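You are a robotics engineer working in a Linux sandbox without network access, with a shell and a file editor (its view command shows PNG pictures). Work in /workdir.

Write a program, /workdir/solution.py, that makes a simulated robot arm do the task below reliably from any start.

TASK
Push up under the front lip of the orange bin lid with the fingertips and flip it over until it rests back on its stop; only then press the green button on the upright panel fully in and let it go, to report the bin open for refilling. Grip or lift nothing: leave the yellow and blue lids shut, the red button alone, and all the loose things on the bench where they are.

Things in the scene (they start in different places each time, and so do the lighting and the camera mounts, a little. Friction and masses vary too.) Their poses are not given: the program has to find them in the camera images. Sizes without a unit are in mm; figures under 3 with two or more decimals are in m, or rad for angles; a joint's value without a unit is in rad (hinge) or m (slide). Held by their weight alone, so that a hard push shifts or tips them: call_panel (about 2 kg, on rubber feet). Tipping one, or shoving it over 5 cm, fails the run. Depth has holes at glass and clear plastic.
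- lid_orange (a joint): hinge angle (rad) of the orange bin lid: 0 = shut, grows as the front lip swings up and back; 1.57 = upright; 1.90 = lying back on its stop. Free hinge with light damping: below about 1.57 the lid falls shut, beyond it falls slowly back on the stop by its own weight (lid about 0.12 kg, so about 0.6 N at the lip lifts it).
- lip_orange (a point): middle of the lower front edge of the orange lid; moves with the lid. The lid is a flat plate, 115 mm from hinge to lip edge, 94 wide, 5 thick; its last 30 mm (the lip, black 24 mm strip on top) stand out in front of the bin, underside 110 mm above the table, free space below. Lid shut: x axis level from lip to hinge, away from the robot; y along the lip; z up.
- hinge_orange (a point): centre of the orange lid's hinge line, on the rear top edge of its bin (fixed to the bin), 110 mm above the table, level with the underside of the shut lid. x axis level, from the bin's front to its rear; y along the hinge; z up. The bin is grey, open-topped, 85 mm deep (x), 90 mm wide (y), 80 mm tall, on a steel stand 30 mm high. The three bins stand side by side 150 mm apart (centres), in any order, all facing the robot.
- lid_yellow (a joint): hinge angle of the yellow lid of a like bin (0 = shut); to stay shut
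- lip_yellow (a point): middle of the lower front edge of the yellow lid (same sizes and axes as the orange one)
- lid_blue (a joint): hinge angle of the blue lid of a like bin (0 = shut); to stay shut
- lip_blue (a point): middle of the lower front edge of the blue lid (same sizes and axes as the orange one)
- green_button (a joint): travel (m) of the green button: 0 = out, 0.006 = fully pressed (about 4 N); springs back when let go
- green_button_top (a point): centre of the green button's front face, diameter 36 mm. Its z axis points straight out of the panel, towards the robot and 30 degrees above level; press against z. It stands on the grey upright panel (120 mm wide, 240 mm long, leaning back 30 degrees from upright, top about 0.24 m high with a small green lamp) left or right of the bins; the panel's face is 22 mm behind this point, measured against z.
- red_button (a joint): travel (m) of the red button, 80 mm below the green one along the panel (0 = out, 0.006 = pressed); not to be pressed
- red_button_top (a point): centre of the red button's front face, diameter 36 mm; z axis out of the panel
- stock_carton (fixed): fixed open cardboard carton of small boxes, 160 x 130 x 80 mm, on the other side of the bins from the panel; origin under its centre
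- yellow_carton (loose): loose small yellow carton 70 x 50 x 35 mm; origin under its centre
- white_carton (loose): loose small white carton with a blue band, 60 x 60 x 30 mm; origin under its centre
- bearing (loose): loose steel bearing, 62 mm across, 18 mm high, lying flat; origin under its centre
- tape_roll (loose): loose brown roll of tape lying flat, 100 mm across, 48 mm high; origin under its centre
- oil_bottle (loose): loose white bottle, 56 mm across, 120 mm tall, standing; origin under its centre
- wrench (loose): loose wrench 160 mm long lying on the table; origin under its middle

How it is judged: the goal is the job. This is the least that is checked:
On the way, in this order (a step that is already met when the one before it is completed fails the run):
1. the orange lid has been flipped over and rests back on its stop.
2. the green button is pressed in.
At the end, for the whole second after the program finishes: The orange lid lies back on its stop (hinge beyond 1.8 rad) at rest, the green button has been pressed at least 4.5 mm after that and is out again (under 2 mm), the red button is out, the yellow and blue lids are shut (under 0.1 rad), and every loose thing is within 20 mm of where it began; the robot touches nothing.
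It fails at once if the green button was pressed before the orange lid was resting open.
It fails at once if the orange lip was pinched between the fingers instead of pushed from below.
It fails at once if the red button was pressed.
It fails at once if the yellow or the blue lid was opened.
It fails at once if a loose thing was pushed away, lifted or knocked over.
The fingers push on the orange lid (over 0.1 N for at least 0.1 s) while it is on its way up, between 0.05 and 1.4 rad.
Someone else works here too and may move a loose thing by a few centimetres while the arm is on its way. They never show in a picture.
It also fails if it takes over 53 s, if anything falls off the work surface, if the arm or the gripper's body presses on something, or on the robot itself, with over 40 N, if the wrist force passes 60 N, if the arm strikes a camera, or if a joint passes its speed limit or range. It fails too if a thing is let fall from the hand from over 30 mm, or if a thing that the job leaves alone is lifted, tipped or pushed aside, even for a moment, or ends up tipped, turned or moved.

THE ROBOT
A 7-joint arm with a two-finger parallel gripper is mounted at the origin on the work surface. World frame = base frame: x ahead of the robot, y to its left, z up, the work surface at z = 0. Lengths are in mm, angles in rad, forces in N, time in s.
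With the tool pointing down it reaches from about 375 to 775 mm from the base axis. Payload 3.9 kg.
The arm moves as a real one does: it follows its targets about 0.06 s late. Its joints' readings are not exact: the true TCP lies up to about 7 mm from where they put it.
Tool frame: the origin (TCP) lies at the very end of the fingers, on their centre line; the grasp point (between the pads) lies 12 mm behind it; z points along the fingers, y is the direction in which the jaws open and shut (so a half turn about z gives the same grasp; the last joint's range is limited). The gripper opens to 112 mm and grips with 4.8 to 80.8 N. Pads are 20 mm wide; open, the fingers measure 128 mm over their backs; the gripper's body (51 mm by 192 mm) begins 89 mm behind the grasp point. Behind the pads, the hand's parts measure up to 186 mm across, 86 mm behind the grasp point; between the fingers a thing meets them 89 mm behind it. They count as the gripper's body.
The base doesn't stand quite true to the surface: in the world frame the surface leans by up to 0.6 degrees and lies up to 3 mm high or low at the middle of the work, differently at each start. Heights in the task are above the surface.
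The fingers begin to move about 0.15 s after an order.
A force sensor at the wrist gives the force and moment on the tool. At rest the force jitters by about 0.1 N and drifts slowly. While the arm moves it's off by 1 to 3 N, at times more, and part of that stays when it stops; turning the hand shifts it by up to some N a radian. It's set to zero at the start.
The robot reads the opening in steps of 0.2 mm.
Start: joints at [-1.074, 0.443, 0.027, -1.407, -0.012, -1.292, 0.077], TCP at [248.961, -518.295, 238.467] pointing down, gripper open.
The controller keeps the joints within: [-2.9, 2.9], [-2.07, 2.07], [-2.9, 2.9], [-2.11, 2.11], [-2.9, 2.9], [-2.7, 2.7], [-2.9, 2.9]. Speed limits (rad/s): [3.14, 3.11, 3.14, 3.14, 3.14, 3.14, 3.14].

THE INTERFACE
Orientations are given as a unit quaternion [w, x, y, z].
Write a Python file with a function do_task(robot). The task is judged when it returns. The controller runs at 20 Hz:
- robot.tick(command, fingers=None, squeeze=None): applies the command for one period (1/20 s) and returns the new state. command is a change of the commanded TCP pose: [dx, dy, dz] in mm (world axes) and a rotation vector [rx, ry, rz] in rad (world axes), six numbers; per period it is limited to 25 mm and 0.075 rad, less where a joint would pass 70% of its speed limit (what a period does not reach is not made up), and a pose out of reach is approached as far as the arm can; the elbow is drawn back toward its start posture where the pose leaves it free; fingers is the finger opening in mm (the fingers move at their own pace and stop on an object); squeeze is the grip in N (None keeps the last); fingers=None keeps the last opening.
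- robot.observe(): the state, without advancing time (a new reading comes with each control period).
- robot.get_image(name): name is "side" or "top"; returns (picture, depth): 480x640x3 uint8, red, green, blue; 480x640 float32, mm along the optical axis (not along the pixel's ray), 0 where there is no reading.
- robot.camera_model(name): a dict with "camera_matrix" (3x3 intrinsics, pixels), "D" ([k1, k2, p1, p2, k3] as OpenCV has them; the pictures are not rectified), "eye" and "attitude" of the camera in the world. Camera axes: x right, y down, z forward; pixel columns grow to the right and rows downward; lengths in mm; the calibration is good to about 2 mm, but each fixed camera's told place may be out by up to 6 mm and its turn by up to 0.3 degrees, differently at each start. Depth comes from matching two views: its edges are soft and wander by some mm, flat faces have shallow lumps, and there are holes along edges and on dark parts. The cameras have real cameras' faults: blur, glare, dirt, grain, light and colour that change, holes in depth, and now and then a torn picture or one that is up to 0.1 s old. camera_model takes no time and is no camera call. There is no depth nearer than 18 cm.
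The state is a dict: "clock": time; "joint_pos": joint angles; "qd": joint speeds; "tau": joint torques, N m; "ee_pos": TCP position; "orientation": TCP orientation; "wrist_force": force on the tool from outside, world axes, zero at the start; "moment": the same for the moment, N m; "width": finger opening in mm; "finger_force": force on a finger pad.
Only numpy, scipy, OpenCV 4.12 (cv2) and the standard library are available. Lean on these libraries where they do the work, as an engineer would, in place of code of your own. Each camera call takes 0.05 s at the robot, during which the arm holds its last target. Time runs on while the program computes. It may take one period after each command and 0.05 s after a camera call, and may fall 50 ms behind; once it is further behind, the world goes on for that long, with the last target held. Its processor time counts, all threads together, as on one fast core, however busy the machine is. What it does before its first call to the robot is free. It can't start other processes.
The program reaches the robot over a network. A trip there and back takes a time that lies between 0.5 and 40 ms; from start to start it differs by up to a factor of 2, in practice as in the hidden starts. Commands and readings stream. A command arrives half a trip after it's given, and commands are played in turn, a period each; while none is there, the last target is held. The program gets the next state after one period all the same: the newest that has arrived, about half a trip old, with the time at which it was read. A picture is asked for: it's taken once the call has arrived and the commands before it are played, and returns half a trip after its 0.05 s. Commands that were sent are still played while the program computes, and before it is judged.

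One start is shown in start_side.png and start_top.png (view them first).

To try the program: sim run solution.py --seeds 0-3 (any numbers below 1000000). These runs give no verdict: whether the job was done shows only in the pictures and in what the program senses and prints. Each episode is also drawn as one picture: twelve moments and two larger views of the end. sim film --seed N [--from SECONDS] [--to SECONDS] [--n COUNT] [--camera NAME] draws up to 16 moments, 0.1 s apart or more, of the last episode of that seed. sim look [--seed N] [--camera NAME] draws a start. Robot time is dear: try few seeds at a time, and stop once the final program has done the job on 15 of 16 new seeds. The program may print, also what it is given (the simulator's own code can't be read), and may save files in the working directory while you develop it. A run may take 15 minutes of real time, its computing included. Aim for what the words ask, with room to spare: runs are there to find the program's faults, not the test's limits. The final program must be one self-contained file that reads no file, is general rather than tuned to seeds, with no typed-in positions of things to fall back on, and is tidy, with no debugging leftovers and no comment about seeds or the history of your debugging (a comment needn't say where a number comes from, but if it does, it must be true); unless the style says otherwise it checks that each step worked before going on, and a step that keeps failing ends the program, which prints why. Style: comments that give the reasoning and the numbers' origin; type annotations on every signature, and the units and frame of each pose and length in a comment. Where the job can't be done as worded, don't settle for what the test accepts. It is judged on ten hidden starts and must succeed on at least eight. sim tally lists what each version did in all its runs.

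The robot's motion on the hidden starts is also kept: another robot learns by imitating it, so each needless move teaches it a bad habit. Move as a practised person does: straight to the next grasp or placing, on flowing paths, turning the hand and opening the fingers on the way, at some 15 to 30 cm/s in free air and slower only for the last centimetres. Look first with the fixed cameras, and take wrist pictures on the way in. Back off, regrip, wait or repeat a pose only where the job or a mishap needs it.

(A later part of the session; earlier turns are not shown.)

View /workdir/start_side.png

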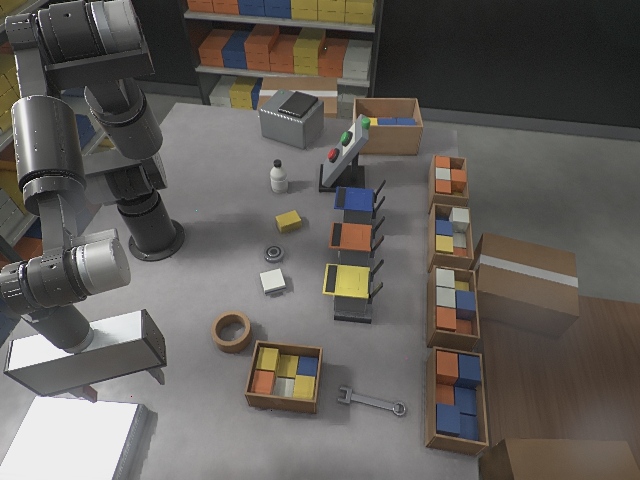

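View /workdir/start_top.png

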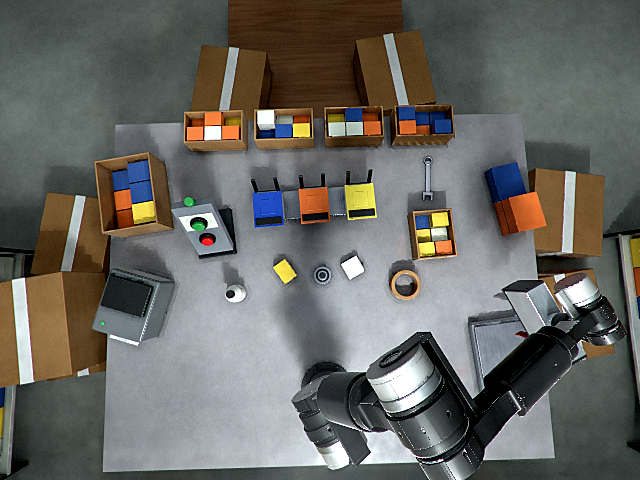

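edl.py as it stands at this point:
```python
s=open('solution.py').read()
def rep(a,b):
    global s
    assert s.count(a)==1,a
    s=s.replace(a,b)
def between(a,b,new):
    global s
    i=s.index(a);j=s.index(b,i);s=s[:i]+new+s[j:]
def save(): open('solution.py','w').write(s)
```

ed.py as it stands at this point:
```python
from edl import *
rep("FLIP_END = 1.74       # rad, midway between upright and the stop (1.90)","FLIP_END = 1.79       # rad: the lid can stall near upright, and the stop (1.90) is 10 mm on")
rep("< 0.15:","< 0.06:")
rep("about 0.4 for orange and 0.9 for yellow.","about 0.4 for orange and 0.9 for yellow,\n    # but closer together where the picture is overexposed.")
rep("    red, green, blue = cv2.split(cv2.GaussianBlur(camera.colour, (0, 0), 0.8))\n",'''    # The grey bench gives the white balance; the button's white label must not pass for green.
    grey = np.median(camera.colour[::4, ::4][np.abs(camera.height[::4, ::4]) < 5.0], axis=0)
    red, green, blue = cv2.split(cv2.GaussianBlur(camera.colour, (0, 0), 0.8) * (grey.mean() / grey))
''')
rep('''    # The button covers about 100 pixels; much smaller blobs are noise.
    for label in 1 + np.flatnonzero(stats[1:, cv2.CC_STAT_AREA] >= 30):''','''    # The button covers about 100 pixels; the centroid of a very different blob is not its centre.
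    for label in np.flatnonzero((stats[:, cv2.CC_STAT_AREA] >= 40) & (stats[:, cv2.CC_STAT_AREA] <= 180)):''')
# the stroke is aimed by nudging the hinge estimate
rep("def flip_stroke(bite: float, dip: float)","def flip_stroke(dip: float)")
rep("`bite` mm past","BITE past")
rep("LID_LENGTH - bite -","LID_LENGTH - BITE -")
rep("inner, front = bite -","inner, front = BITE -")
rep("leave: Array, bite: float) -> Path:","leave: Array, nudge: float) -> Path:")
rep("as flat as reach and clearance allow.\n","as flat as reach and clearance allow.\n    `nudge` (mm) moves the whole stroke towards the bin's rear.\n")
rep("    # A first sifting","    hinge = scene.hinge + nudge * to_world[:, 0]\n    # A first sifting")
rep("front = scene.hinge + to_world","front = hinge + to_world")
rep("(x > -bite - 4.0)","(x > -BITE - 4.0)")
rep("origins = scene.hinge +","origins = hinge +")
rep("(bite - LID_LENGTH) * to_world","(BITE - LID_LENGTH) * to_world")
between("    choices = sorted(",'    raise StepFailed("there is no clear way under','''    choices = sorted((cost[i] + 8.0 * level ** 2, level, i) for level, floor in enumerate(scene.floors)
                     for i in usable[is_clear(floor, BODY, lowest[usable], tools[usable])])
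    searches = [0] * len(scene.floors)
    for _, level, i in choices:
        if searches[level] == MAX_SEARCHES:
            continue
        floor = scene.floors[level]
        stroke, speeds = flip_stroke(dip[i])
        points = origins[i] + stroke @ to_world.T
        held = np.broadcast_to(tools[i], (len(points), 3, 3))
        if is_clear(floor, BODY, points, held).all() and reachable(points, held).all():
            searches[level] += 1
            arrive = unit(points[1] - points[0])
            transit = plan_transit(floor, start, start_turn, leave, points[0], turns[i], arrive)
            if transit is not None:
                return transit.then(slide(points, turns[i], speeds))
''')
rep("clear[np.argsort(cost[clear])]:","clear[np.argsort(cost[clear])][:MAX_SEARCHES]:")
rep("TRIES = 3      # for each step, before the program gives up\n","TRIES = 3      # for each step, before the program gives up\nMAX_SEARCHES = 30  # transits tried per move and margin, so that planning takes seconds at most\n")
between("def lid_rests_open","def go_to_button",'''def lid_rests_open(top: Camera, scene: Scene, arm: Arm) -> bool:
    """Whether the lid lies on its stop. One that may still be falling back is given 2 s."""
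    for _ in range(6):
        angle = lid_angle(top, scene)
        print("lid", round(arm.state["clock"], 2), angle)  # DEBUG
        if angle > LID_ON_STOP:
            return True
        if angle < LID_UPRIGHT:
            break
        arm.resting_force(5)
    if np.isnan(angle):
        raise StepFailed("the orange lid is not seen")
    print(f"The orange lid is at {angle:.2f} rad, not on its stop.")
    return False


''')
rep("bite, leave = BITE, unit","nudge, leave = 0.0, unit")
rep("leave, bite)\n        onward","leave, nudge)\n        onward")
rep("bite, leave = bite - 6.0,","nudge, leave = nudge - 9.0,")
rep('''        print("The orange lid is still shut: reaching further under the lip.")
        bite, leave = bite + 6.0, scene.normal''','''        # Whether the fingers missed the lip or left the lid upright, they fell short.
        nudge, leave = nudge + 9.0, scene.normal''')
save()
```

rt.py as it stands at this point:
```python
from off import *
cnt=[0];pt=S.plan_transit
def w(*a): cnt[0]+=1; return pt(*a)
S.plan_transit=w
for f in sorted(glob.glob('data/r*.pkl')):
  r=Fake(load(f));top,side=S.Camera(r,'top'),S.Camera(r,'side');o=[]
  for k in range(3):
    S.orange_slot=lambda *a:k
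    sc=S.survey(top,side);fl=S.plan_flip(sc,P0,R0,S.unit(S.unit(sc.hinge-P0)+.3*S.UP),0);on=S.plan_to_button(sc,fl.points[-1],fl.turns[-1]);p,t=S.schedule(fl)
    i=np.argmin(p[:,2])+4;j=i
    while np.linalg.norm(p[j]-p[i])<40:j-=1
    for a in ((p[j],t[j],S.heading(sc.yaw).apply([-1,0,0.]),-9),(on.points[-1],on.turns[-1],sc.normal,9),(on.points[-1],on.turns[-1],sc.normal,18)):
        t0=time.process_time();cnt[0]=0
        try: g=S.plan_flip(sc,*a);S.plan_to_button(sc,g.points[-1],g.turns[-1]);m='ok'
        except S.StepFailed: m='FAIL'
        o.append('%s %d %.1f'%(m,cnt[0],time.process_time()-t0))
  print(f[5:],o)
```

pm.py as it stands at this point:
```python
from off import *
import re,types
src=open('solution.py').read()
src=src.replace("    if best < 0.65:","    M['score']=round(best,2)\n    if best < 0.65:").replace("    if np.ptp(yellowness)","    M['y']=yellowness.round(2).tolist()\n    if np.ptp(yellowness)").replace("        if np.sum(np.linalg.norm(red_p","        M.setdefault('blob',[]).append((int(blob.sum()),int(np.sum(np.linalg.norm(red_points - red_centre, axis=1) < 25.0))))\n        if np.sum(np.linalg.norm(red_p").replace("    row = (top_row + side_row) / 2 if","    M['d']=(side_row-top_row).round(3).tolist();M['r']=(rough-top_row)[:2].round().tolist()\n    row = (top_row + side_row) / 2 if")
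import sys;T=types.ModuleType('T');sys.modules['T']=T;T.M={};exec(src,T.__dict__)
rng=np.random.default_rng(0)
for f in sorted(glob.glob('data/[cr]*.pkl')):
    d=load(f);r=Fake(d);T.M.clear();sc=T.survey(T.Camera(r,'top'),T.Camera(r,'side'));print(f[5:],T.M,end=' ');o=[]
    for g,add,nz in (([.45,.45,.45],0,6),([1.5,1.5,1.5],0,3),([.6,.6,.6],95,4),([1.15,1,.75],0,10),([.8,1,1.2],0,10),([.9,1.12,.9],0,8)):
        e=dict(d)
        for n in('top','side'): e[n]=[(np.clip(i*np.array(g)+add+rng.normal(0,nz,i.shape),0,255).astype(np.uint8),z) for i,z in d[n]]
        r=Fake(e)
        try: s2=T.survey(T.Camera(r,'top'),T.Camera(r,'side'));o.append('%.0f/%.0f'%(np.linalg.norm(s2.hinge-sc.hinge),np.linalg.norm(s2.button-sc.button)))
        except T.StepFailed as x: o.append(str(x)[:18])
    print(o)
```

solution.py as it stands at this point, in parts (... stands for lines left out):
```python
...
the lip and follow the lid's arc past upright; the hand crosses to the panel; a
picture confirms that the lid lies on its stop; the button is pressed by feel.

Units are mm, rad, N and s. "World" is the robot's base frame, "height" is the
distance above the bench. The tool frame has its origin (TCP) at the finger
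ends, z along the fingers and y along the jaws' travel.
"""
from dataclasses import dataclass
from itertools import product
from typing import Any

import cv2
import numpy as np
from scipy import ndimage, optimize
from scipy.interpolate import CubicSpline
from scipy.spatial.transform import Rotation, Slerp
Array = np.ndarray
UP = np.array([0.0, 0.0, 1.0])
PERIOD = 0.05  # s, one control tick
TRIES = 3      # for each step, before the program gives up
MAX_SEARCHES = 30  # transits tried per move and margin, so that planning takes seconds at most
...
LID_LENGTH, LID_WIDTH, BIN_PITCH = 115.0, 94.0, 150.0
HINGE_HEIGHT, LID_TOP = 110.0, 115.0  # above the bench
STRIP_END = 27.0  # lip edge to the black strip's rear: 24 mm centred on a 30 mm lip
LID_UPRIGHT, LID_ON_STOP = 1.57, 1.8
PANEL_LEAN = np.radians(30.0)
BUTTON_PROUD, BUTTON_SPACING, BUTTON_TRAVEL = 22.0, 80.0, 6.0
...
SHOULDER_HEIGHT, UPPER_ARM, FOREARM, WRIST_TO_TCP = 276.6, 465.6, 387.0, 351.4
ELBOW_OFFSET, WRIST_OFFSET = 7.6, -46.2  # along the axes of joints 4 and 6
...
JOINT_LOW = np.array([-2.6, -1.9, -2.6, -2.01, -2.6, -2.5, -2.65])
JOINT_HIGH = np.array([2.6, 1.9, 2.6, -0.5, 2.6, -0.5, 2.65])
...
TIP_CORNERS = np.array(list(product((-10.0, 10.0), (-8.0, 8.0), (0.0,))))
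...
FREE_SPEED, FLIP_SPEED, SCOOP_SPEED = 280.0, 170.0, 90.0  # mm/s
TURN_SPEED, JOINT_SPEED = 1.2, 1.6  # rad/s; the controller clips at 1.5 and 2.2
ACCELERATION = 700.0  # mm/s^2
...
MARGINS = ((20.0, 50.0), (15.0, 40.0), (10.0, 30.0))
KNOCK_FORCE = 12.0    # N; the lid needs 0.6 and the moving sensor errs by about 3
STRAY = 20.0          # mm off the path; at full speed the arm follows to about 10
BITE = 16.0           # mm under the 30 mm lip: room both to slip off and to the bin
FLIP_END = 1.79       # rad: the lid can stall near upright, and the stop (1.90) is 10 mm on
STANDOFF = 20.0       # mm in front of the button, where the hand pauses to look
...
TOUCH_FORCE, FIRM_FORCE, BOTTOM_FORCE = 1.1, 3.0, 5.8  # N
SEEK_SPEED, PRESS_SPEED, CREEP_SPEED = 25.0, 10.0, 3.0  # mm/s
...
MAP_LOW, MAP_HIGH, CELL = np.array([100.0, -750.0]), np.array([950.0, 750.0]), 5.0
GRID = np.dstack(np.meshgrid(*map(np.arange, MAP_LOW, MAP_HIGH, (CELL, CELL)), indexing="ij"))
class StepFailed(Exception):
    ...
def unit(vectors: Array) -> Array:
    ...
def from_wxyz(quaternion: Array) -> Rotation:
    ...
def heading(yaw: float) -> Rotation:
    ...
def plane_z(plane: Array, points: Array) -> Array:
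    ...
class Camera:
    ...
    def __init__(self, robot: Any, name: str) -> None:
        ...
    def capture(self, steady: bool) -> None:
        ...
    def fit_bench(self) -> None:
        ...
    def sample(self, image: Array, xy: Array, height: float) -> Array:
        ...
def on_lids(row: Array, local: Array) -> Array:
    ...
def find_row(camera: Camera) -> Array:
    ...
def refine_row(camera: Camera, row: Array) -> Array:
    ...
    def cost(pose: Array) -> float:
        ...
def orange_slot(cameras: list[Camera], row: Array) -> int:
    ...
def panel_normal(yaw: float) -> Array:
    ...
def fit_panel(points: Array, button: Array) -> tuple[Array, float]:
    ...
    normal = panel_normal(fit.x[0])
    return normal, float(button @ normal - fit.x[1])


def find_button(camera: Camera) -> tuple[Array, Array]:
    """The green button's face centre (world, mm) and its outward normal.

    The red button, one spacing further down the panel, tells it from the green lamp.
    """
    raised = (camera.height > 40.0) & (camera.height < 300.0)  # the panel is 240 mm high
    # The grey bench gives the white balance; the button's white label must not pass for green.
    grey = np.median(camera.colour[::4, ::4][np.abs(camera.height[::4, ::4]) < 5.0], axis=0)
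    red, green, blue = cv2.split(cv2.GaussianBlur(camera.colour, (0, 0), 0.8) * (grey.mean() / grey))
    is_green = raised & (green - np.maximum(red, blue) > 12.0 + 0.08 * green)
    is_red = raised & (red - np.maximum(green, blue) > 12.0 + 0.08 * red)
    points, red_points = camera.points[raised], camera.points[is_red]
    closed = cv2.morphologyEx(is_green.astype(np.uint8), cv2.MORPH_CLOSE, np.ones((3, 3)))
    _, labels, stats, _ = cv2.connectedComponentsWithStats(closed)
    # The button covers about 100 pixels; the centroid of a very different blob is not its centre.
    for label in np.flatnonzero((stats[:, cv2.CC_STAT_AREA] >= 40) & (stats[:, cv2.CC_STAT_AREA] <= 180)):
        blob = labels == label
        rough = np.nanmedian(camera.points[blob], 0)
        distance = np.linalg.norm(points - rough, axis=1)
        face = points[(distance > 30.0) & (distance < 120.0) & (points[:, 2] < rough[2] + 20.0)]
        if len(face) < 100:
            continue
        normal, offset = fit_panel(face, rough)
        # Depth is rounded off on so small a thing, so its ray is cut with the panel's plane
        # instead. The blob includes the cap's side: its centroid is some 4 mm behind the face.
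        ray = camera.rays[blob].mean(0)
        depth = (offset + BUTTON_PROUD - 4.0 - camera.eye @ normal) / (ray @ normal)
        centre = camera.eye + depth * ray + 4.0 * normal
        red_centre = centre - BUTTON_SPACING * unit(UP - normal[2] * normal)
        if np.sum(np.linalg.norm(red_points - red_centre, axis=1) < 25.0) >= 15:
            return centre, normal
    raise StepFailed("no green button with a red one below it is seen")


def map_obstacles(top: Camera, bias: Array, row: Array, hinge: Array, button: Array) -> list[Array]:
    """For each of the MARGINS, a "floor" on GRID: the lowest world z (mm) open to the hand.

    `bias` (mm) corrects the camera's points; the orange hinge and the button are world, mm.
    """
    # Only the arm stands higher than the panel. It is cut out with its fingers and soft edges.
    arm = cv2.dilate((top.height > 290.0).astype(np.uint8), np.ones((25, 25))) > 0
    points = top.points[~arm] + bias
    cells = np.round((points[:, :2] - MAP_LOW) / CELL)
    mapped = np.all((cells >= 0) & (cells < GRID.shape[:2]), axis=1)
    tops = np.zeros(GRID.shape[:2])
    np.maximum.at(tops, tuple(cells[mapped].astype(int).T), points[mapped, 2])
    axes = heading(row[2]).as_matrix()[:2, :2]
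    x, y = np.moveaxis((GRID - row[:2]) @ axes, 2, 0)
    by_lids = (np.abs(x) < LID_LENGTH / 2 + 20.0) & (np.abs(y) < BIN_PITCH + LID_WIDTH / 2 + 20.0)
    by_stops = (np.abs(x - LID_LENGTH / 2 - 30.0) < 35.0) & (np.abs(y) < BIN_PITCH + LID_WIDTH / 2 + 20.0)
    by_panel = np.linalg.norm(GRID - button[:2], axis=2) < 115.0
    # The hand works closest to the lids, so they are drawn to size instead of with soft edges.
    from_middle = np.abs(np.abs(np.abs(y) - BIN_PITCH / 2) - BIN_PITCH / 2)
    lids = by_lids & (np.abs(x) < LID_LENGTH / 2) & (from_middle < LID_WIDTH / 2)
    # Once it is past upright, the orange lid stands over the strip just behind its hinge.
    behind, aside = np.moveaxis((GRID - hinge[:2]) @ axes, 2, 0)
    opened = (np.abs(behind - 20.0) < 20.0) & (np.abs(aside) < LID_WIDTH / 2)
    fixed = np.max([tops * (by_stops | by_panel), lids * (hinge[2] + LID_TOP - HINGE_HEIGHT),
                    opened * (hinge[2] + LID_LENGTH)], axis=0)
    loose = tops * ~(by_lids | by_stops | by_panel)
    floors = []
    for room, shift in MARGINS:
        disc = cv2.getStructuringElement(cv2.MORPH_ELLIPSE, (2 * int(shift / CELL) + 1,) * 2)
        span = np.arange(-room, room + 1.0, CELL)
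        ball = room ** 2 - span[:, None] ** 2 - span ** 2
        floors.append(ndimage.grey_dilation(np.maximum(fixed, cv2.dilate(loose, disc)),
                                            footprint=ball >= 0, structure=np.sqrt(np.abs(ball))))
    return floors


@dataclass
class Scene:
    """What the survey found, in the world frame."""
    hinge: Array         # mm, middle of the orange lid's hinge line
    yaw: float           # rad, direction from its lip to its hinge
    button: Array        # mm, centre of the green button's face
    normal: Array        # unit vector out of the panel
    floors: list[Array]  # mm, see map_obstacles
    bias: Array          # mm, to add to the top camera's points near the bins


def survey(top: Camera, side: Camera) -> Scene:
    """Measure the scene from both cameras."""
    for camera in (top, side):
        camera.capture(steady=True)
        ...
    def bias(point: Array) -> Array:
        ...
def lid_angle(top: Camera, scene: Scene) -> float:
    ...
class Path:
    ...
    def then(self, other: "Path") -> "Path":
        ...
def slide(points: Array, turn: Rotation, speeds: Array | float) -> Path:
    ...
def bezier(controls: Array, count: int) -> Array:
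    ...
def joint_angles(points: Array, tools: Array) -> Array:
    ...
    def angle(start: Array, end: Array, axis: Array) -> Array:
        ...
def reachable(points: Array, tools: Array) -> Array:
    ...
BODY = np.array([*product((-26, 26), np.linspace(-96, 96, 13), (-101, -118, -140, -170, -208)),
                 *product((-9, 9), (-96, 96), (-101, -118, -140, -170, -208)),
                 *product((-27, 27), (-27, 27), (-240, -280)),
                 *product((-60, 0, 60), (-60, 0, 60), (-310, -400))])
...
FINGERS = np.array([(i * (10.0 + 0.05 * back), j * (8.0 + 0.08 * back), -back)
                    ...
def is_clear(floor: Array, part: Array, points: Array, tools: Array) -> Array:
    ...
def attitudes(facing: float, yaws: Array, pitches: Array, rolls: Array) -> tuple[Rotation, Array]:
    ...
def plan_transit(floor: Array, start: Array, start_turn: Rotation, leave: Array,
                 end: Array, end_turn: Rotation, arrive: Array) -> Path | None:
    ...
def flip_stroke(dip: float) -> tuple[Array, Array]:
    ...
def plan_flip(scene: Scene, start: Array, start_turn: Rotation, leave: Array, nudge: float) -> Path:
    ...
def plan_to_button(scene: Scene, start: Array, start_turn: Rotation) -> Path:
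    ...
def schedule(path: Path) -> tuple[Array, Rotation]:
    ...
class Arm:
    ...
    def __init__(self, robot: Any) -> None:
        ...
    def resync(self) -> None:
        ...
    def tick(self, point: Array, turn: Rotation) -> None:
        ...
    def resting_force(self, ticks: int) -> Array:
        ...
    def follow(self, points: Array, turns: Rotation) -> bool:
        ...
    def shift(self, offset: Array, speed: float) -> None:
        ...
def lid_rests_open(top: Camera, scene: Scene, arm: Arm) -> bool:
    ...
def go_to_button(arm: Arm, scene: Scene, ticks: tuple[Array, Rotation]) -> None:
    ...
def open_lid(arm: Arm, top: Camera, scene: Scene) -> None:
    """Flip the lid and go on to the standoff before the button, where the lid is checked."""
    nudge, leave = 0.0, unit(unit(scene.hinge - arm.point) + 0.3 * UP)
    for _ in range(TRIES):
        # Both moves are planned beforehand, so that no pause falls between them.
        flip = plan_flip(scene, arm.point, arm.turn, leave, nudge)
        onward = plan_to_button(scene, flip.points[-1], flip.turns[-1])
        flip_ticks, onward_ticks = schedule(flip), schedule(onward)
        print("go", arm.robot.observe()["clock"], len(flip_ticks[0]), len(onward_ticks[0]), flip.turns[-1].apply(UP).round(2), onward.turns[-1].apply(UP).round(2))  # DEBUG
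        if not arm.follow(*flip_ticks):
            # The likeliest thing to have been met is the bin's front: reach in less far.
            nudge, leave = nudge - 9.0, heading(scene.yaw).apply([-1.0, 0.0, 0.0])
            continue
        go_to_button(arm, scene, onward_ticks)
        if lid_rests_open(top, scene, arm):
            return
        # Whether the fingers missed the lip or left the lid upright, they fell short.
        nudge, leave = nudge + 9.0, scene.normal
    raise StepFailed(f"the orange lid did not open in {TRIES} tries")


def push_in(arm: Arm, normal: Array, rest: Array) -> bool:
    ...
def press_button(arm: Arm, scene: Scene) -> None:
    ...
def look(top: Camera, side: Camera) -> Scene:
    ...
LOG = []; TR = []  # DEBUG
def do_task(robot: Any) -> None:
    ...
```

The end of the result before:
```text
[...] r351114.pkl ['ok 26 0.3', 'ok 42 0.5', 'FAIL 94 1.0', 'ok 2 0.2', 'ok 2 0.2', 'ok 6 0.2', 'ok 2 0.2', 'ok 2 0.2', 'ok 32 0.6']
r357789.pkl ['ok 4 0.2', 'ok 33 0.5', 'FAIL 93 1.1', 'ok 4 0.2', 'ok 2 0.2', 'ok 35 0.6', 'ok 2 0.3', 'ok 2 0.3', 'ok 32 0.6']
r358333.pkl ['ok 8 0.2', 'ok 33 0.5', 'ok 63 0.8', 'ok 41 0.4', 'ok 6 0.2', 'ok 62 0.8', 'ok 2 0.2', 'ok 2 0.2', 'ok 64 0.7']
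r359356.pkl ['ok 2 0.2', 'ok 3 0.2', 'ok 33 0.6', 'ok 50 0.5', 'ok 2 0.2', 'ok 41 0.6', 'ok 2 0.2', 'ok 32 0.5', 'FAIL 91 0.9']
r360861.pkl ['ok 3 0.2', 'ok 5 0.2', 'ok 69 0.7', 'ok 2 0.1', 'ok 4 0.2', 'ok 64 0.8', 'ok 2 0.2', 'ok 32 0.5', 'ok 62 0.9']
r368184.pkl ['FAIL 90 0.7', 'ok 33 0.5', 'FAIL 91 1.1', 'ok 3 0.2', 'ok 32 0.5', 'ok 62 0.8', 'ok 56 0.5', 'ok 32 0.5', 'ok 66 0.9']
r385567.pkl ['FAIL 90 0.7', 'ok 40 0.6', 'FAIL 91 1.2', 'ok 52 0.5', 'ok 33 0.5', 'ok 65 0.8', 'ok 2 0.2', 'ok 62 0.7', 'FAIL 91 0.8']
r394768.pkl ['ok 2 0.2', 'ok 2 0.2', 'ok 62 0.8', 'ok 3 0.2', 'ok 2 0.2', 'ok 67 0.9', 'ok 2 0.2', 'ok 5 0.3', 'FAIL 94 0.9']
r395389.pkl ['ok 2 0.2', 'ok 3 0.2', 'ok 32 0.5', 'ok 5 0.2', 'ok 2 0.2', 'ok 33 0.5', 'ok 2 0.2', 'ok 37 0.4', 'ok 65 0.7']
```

```bash
cd /workdir; cat > ed.py <<'E'
from edl import *
rep("    red, green, blue = cv2.split(cv2.GaussianBlur(camera.colour, (0, 0), 0.8) * (grey.mean() / grey))\n","    balanced = np.minimum(camera.colour * (grey.max() / grey), 255.0)  # glare stays white\n    red, green, blue = cv2.split(cv2.GaussianBlur(balanced, (0, 0), 0.8))\n")
rep("    The red button, one spacing further down the panel, tells it from the green lamp.","    Unlike the green lamp, it stands proud of the panel's face and has the red button below it.")
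rep("        normal, offset = fit_panel(face, rough)\n","        normal, offset = fit_panel(face, rough)\n        M.setdefault('pr',[]).append(round(float(rough @ normal - offset),1))  # PM\n        if rough @ normal - offset < 6.0:\n            continue\n".replace("        M.setdefault('pr',[]).append(round(float(rough @ normal - offset),1))  # PM\n",""))
rep("leave: Array, nudge: float) -> Path:","leave: Array) -> Path:")
rep("    `nudge` (mm) moves the whole stroke towards the bin's rear.\n","")
rep("    hinge = scene.hinge + nudge * to_world[:, 0]\n","")
rep("front = hinge + to_world","front = scene.hinge + to_world")
rep("origins = hinge +","origins = scene.hinge +")
rep("points near the bins\n",'''points near the bins

    def nudged(self, cells: int) -> "Scene":
        """The scene with the hinge and the obstacles moved by some map cells along world x."""
        return replace(self, hinge=self.hinge + [cells * CELL, 0.0, 0.0],
                       floors=[np.roll(floor, cells, axis=0) for floor in self.floors])
''')
rep("import dataclass","import dataclass, replace")
rep("nudge, leave = 0.0, unit","aim, leave = scene, unit")
rep("plan_flip(scene, arm.point, arm.turn, leave, nudge)","plan_flip(aim, arm.point, arm.turn, leave)")
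rep("onward = plan_to_button(scene,","onward = plan_to_button(aim,")
rep("nudge, leave = nudge - 9.0, heading(scene.yaw).apply([-1.0, 0.0, 0.0])","aim, leave = aim.nudged(-2), -arm.turn.apply(UP)")
rep("nudge, leave = nudge + 9.0, scene.normal","aim, leave = aim.nudged(2), scene.normal")
rep("        go_to_button(arm, scene, onward_ticks)","        go_to_button(arm, aim, onward_ticks)")
save()
E
python3 ed.py; sed -i 's/S.UP),0\.\?)/S.UP))/' st.py syn.py off.py rt.py; sed -i 's/S.heading(sc.yaw).apply(\[-1,0,0.\]),-9)/-t[j].apply(S.UP),-2)/; s/normal,9)/normal,2)/; s/normal,18)/normal,4)/; s/S.plan_flip(sc,\*a);S.plan_to_button(sc,/S.plan_flip(sc.nudged(a[3]),*a[:3]);S.plan_to_button(sc.nudged(a[3]),/' rt.py
sed -i "s/^import sys;T=/src=src.replace('        if rough @ normal','        M.setdefault(\"pr\",[]).append(round(float(rough @ normal - offset),1))\\\\n        if rough @ normal')\n&/" pm.py
export OMP_NUM_THREADS=1 OPENBLAS_NUM_THREADS=1; python3 pm.py | sed "s/.*'pr/pr/"; python3 rt.py; python3 st.py 3 200 2>/dev/null
```

```text
pr': [-6.2, 18.6], 'blob': [(112, 101)]} ['0/1', '2/2', '0/1', '1/1', '1/2', '1/1']
pr': [-7.1, 19.1], 'blob': [(106, 85)]} ['0/0', 'the orange lid can', '0/1', '0/0', '2/2', '0/1']
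pr': [-4.6, 18.7], 'blob': [(99, 93)]} ['0/0', '0/1', '0/1', '0/1', '2/2', '0/1']
pr': [-6.7, 19.0], 'blob': [(91, 82)]} ['0/2', '2/2', '0/2', '1/1', '1/2', '0/0']
pr': [-5.3, 18.5], 'blob': [(112, 77)]} ['0/1', 'the orange lid can', '0/1', '1/2', '5/1', '0/0']
pr': [-4.3, 17.1], 'blob': [(93, 70)]} ['0/1', 'no green button wi', '0/0', '1/1', '5/2', '0/1']
pr': [-4.4, 18.0], 'blob': [(110, 89)]} ['0/1', '0/1', '0/1', '0/0', '1/0', '0/1']
pr': [-6.2, 18.4], 'blob': [(111, 98)]} ['0/0', '2/2', '0/1', '2/2', '1/2', '1/1']
pr': [-4.4, 17.6], 'blob': [(114, 86)]} ['0/1', 'the orange lid can', '0/1', '2/1', '6/3', '1/1']
pr': [-4.3, 17.5], 'blob': [(106, 90)]} ['0/0', '0/1', '0/1', '0/1', '2/1', '0/1']
pr': [-5.5, 18.4], 'blob': [(102, 74)]} ['0/2', '1/13', '0/1', '0/1', '5/3', '0/1']
pr': [-6.7, 19.0], 'blob': [(105, 68)]} ['0/1', '0/0', '0/1', '1/1', '2/2', '0/0']
pr': [-6.2, 16.3], 'blob': [(103, 76)]} ['0/1', '0/1', '0/1', '1/1', '1/1', '0/0']
pr': [-7.1, 18.4], 'blob': [(110, 86)]} ['0/1', '1/1', '0/1', '1/1', '1/1', '0/0']
r340032.pkl ['ok 2 0.2', 'ok 14 0.2', 'ok 6 0.2', 'ok 3 0.2', 'ok 2 0.2', 'ok 3 0.2', 'ok 2 0.2', 'ok 2 0.2', 'ok 2 0.2']
r351114.pkl ['ok 5 0.1', 'ok 13 0.2', 'ok 5 0.2', 'ok 2 0.1', 'ok 2 0.2', 'ok 4 0.2', 'ok 2 0.2', 'ok 2 0.2', 'ok 2 0.2']
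r357789.pkl ['ok 4 0.2', 'ok 3 0.2', 'ok 4 0.2', 'ok 2 0.2', 'ok 2 0.2', 'ok 4 0.2', 'ok 2 0.2', 'ok 2 0.2', 'ok 2 0.3']
r358333.pkl ['ok 6 0.2', 'ok 2 0.2', 'ok 3 0.2', 'ok 6 0.2', 'ok 2 0.2', 'ok 2 0.2', 'ok 2 0.2', 'ok 2 0.2', 'ok 4 0.3']
r359356.pkl ['ok 2 0.2', 'ok 4 0.2', 'ok 2 0.2', 'ok 6 0.2', 'ok 3 0.2', 'ok 6 0.2', 'ok 3 0.2', 'ok 2 0.2', 'ok 3 0.2']
r360861.pkl ['ok 2 0.2', 'ok 5 0.2', 'ok 5 0.2', 'ok 2 0.1', 'ok 4 0.2', 'ok 2 0.1', 'ok 2 0.2', 'ok 2 0.2', 'ok 3 0.2']
r368184.pkl ['ok 10 0.3', 'ok 3 0.3', 'ok 19 0.4', 'ok 3 0.2', 'ok 2 0.2', 'ok 2 0.2', 'ok 5 0.2', 'ok 2 0.2', 'ok 2 0.2']
r385567.pkl ['ok 2 0.2', 'ok 6 0.2', 'ok 2 0.2', 'ok 8 0.2', 'ok 3 0.2', 'ok 2 0.2', 'ok 2 0.2', 'ok 2 0.2', 'ok 2 0.2']
r394768.pkl ['ok 2 0.2', 'ok 2 0.2', 'ok 2 0.2', 'ok 2 0.2', 'ok 2 0.2', 'ok 5 0.2', 'ok 2 0.2', 'ok 3 0.2', 'ok 3 0.3']
r395389.pkl ['ok 2 0.2', 'ok 3 0.2', 'ok 2 0.2', 'ok 3 0.1', 'ok 2 0.2', 'ok 2 0.2', 'ok 2 0.2', 'ok 7 0.2', 'ok 4 0.2']
0 [64  4] [[  0.   22.    0.2  82.   39.    8.7 224.9   0.    0.    0.7]
 [  0.   34.    0.3  84.   57.   26.  274.6   0.    0.    2. ]
 [  0.   46.    0.4  85.   64.   30.7 367.9   1.    1.    2.3]]
1 [45 17] [[  1.   34.    0.2  92.   46.    8.7 251.3   0.    0.    0.9]
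 [  1.   49.6   0.2 100.   50.8  25.  312.4   1.    0.    1.5]
 [  1.   50.    0.2 106.   62.   30.7 313.9   1.    0.    1.9]]
2 [35 35] [[  2.   46.    0.2 104.   44.    9.8 224.6   0.5   0.    1. ]
 [  2.   50.    0.3 110.   66.   25.1 261.9   1.    0.    1.6]
 [  2.   54.    0.3 112.   73.   30.7 373.7   1.    0.    1.7]]
```

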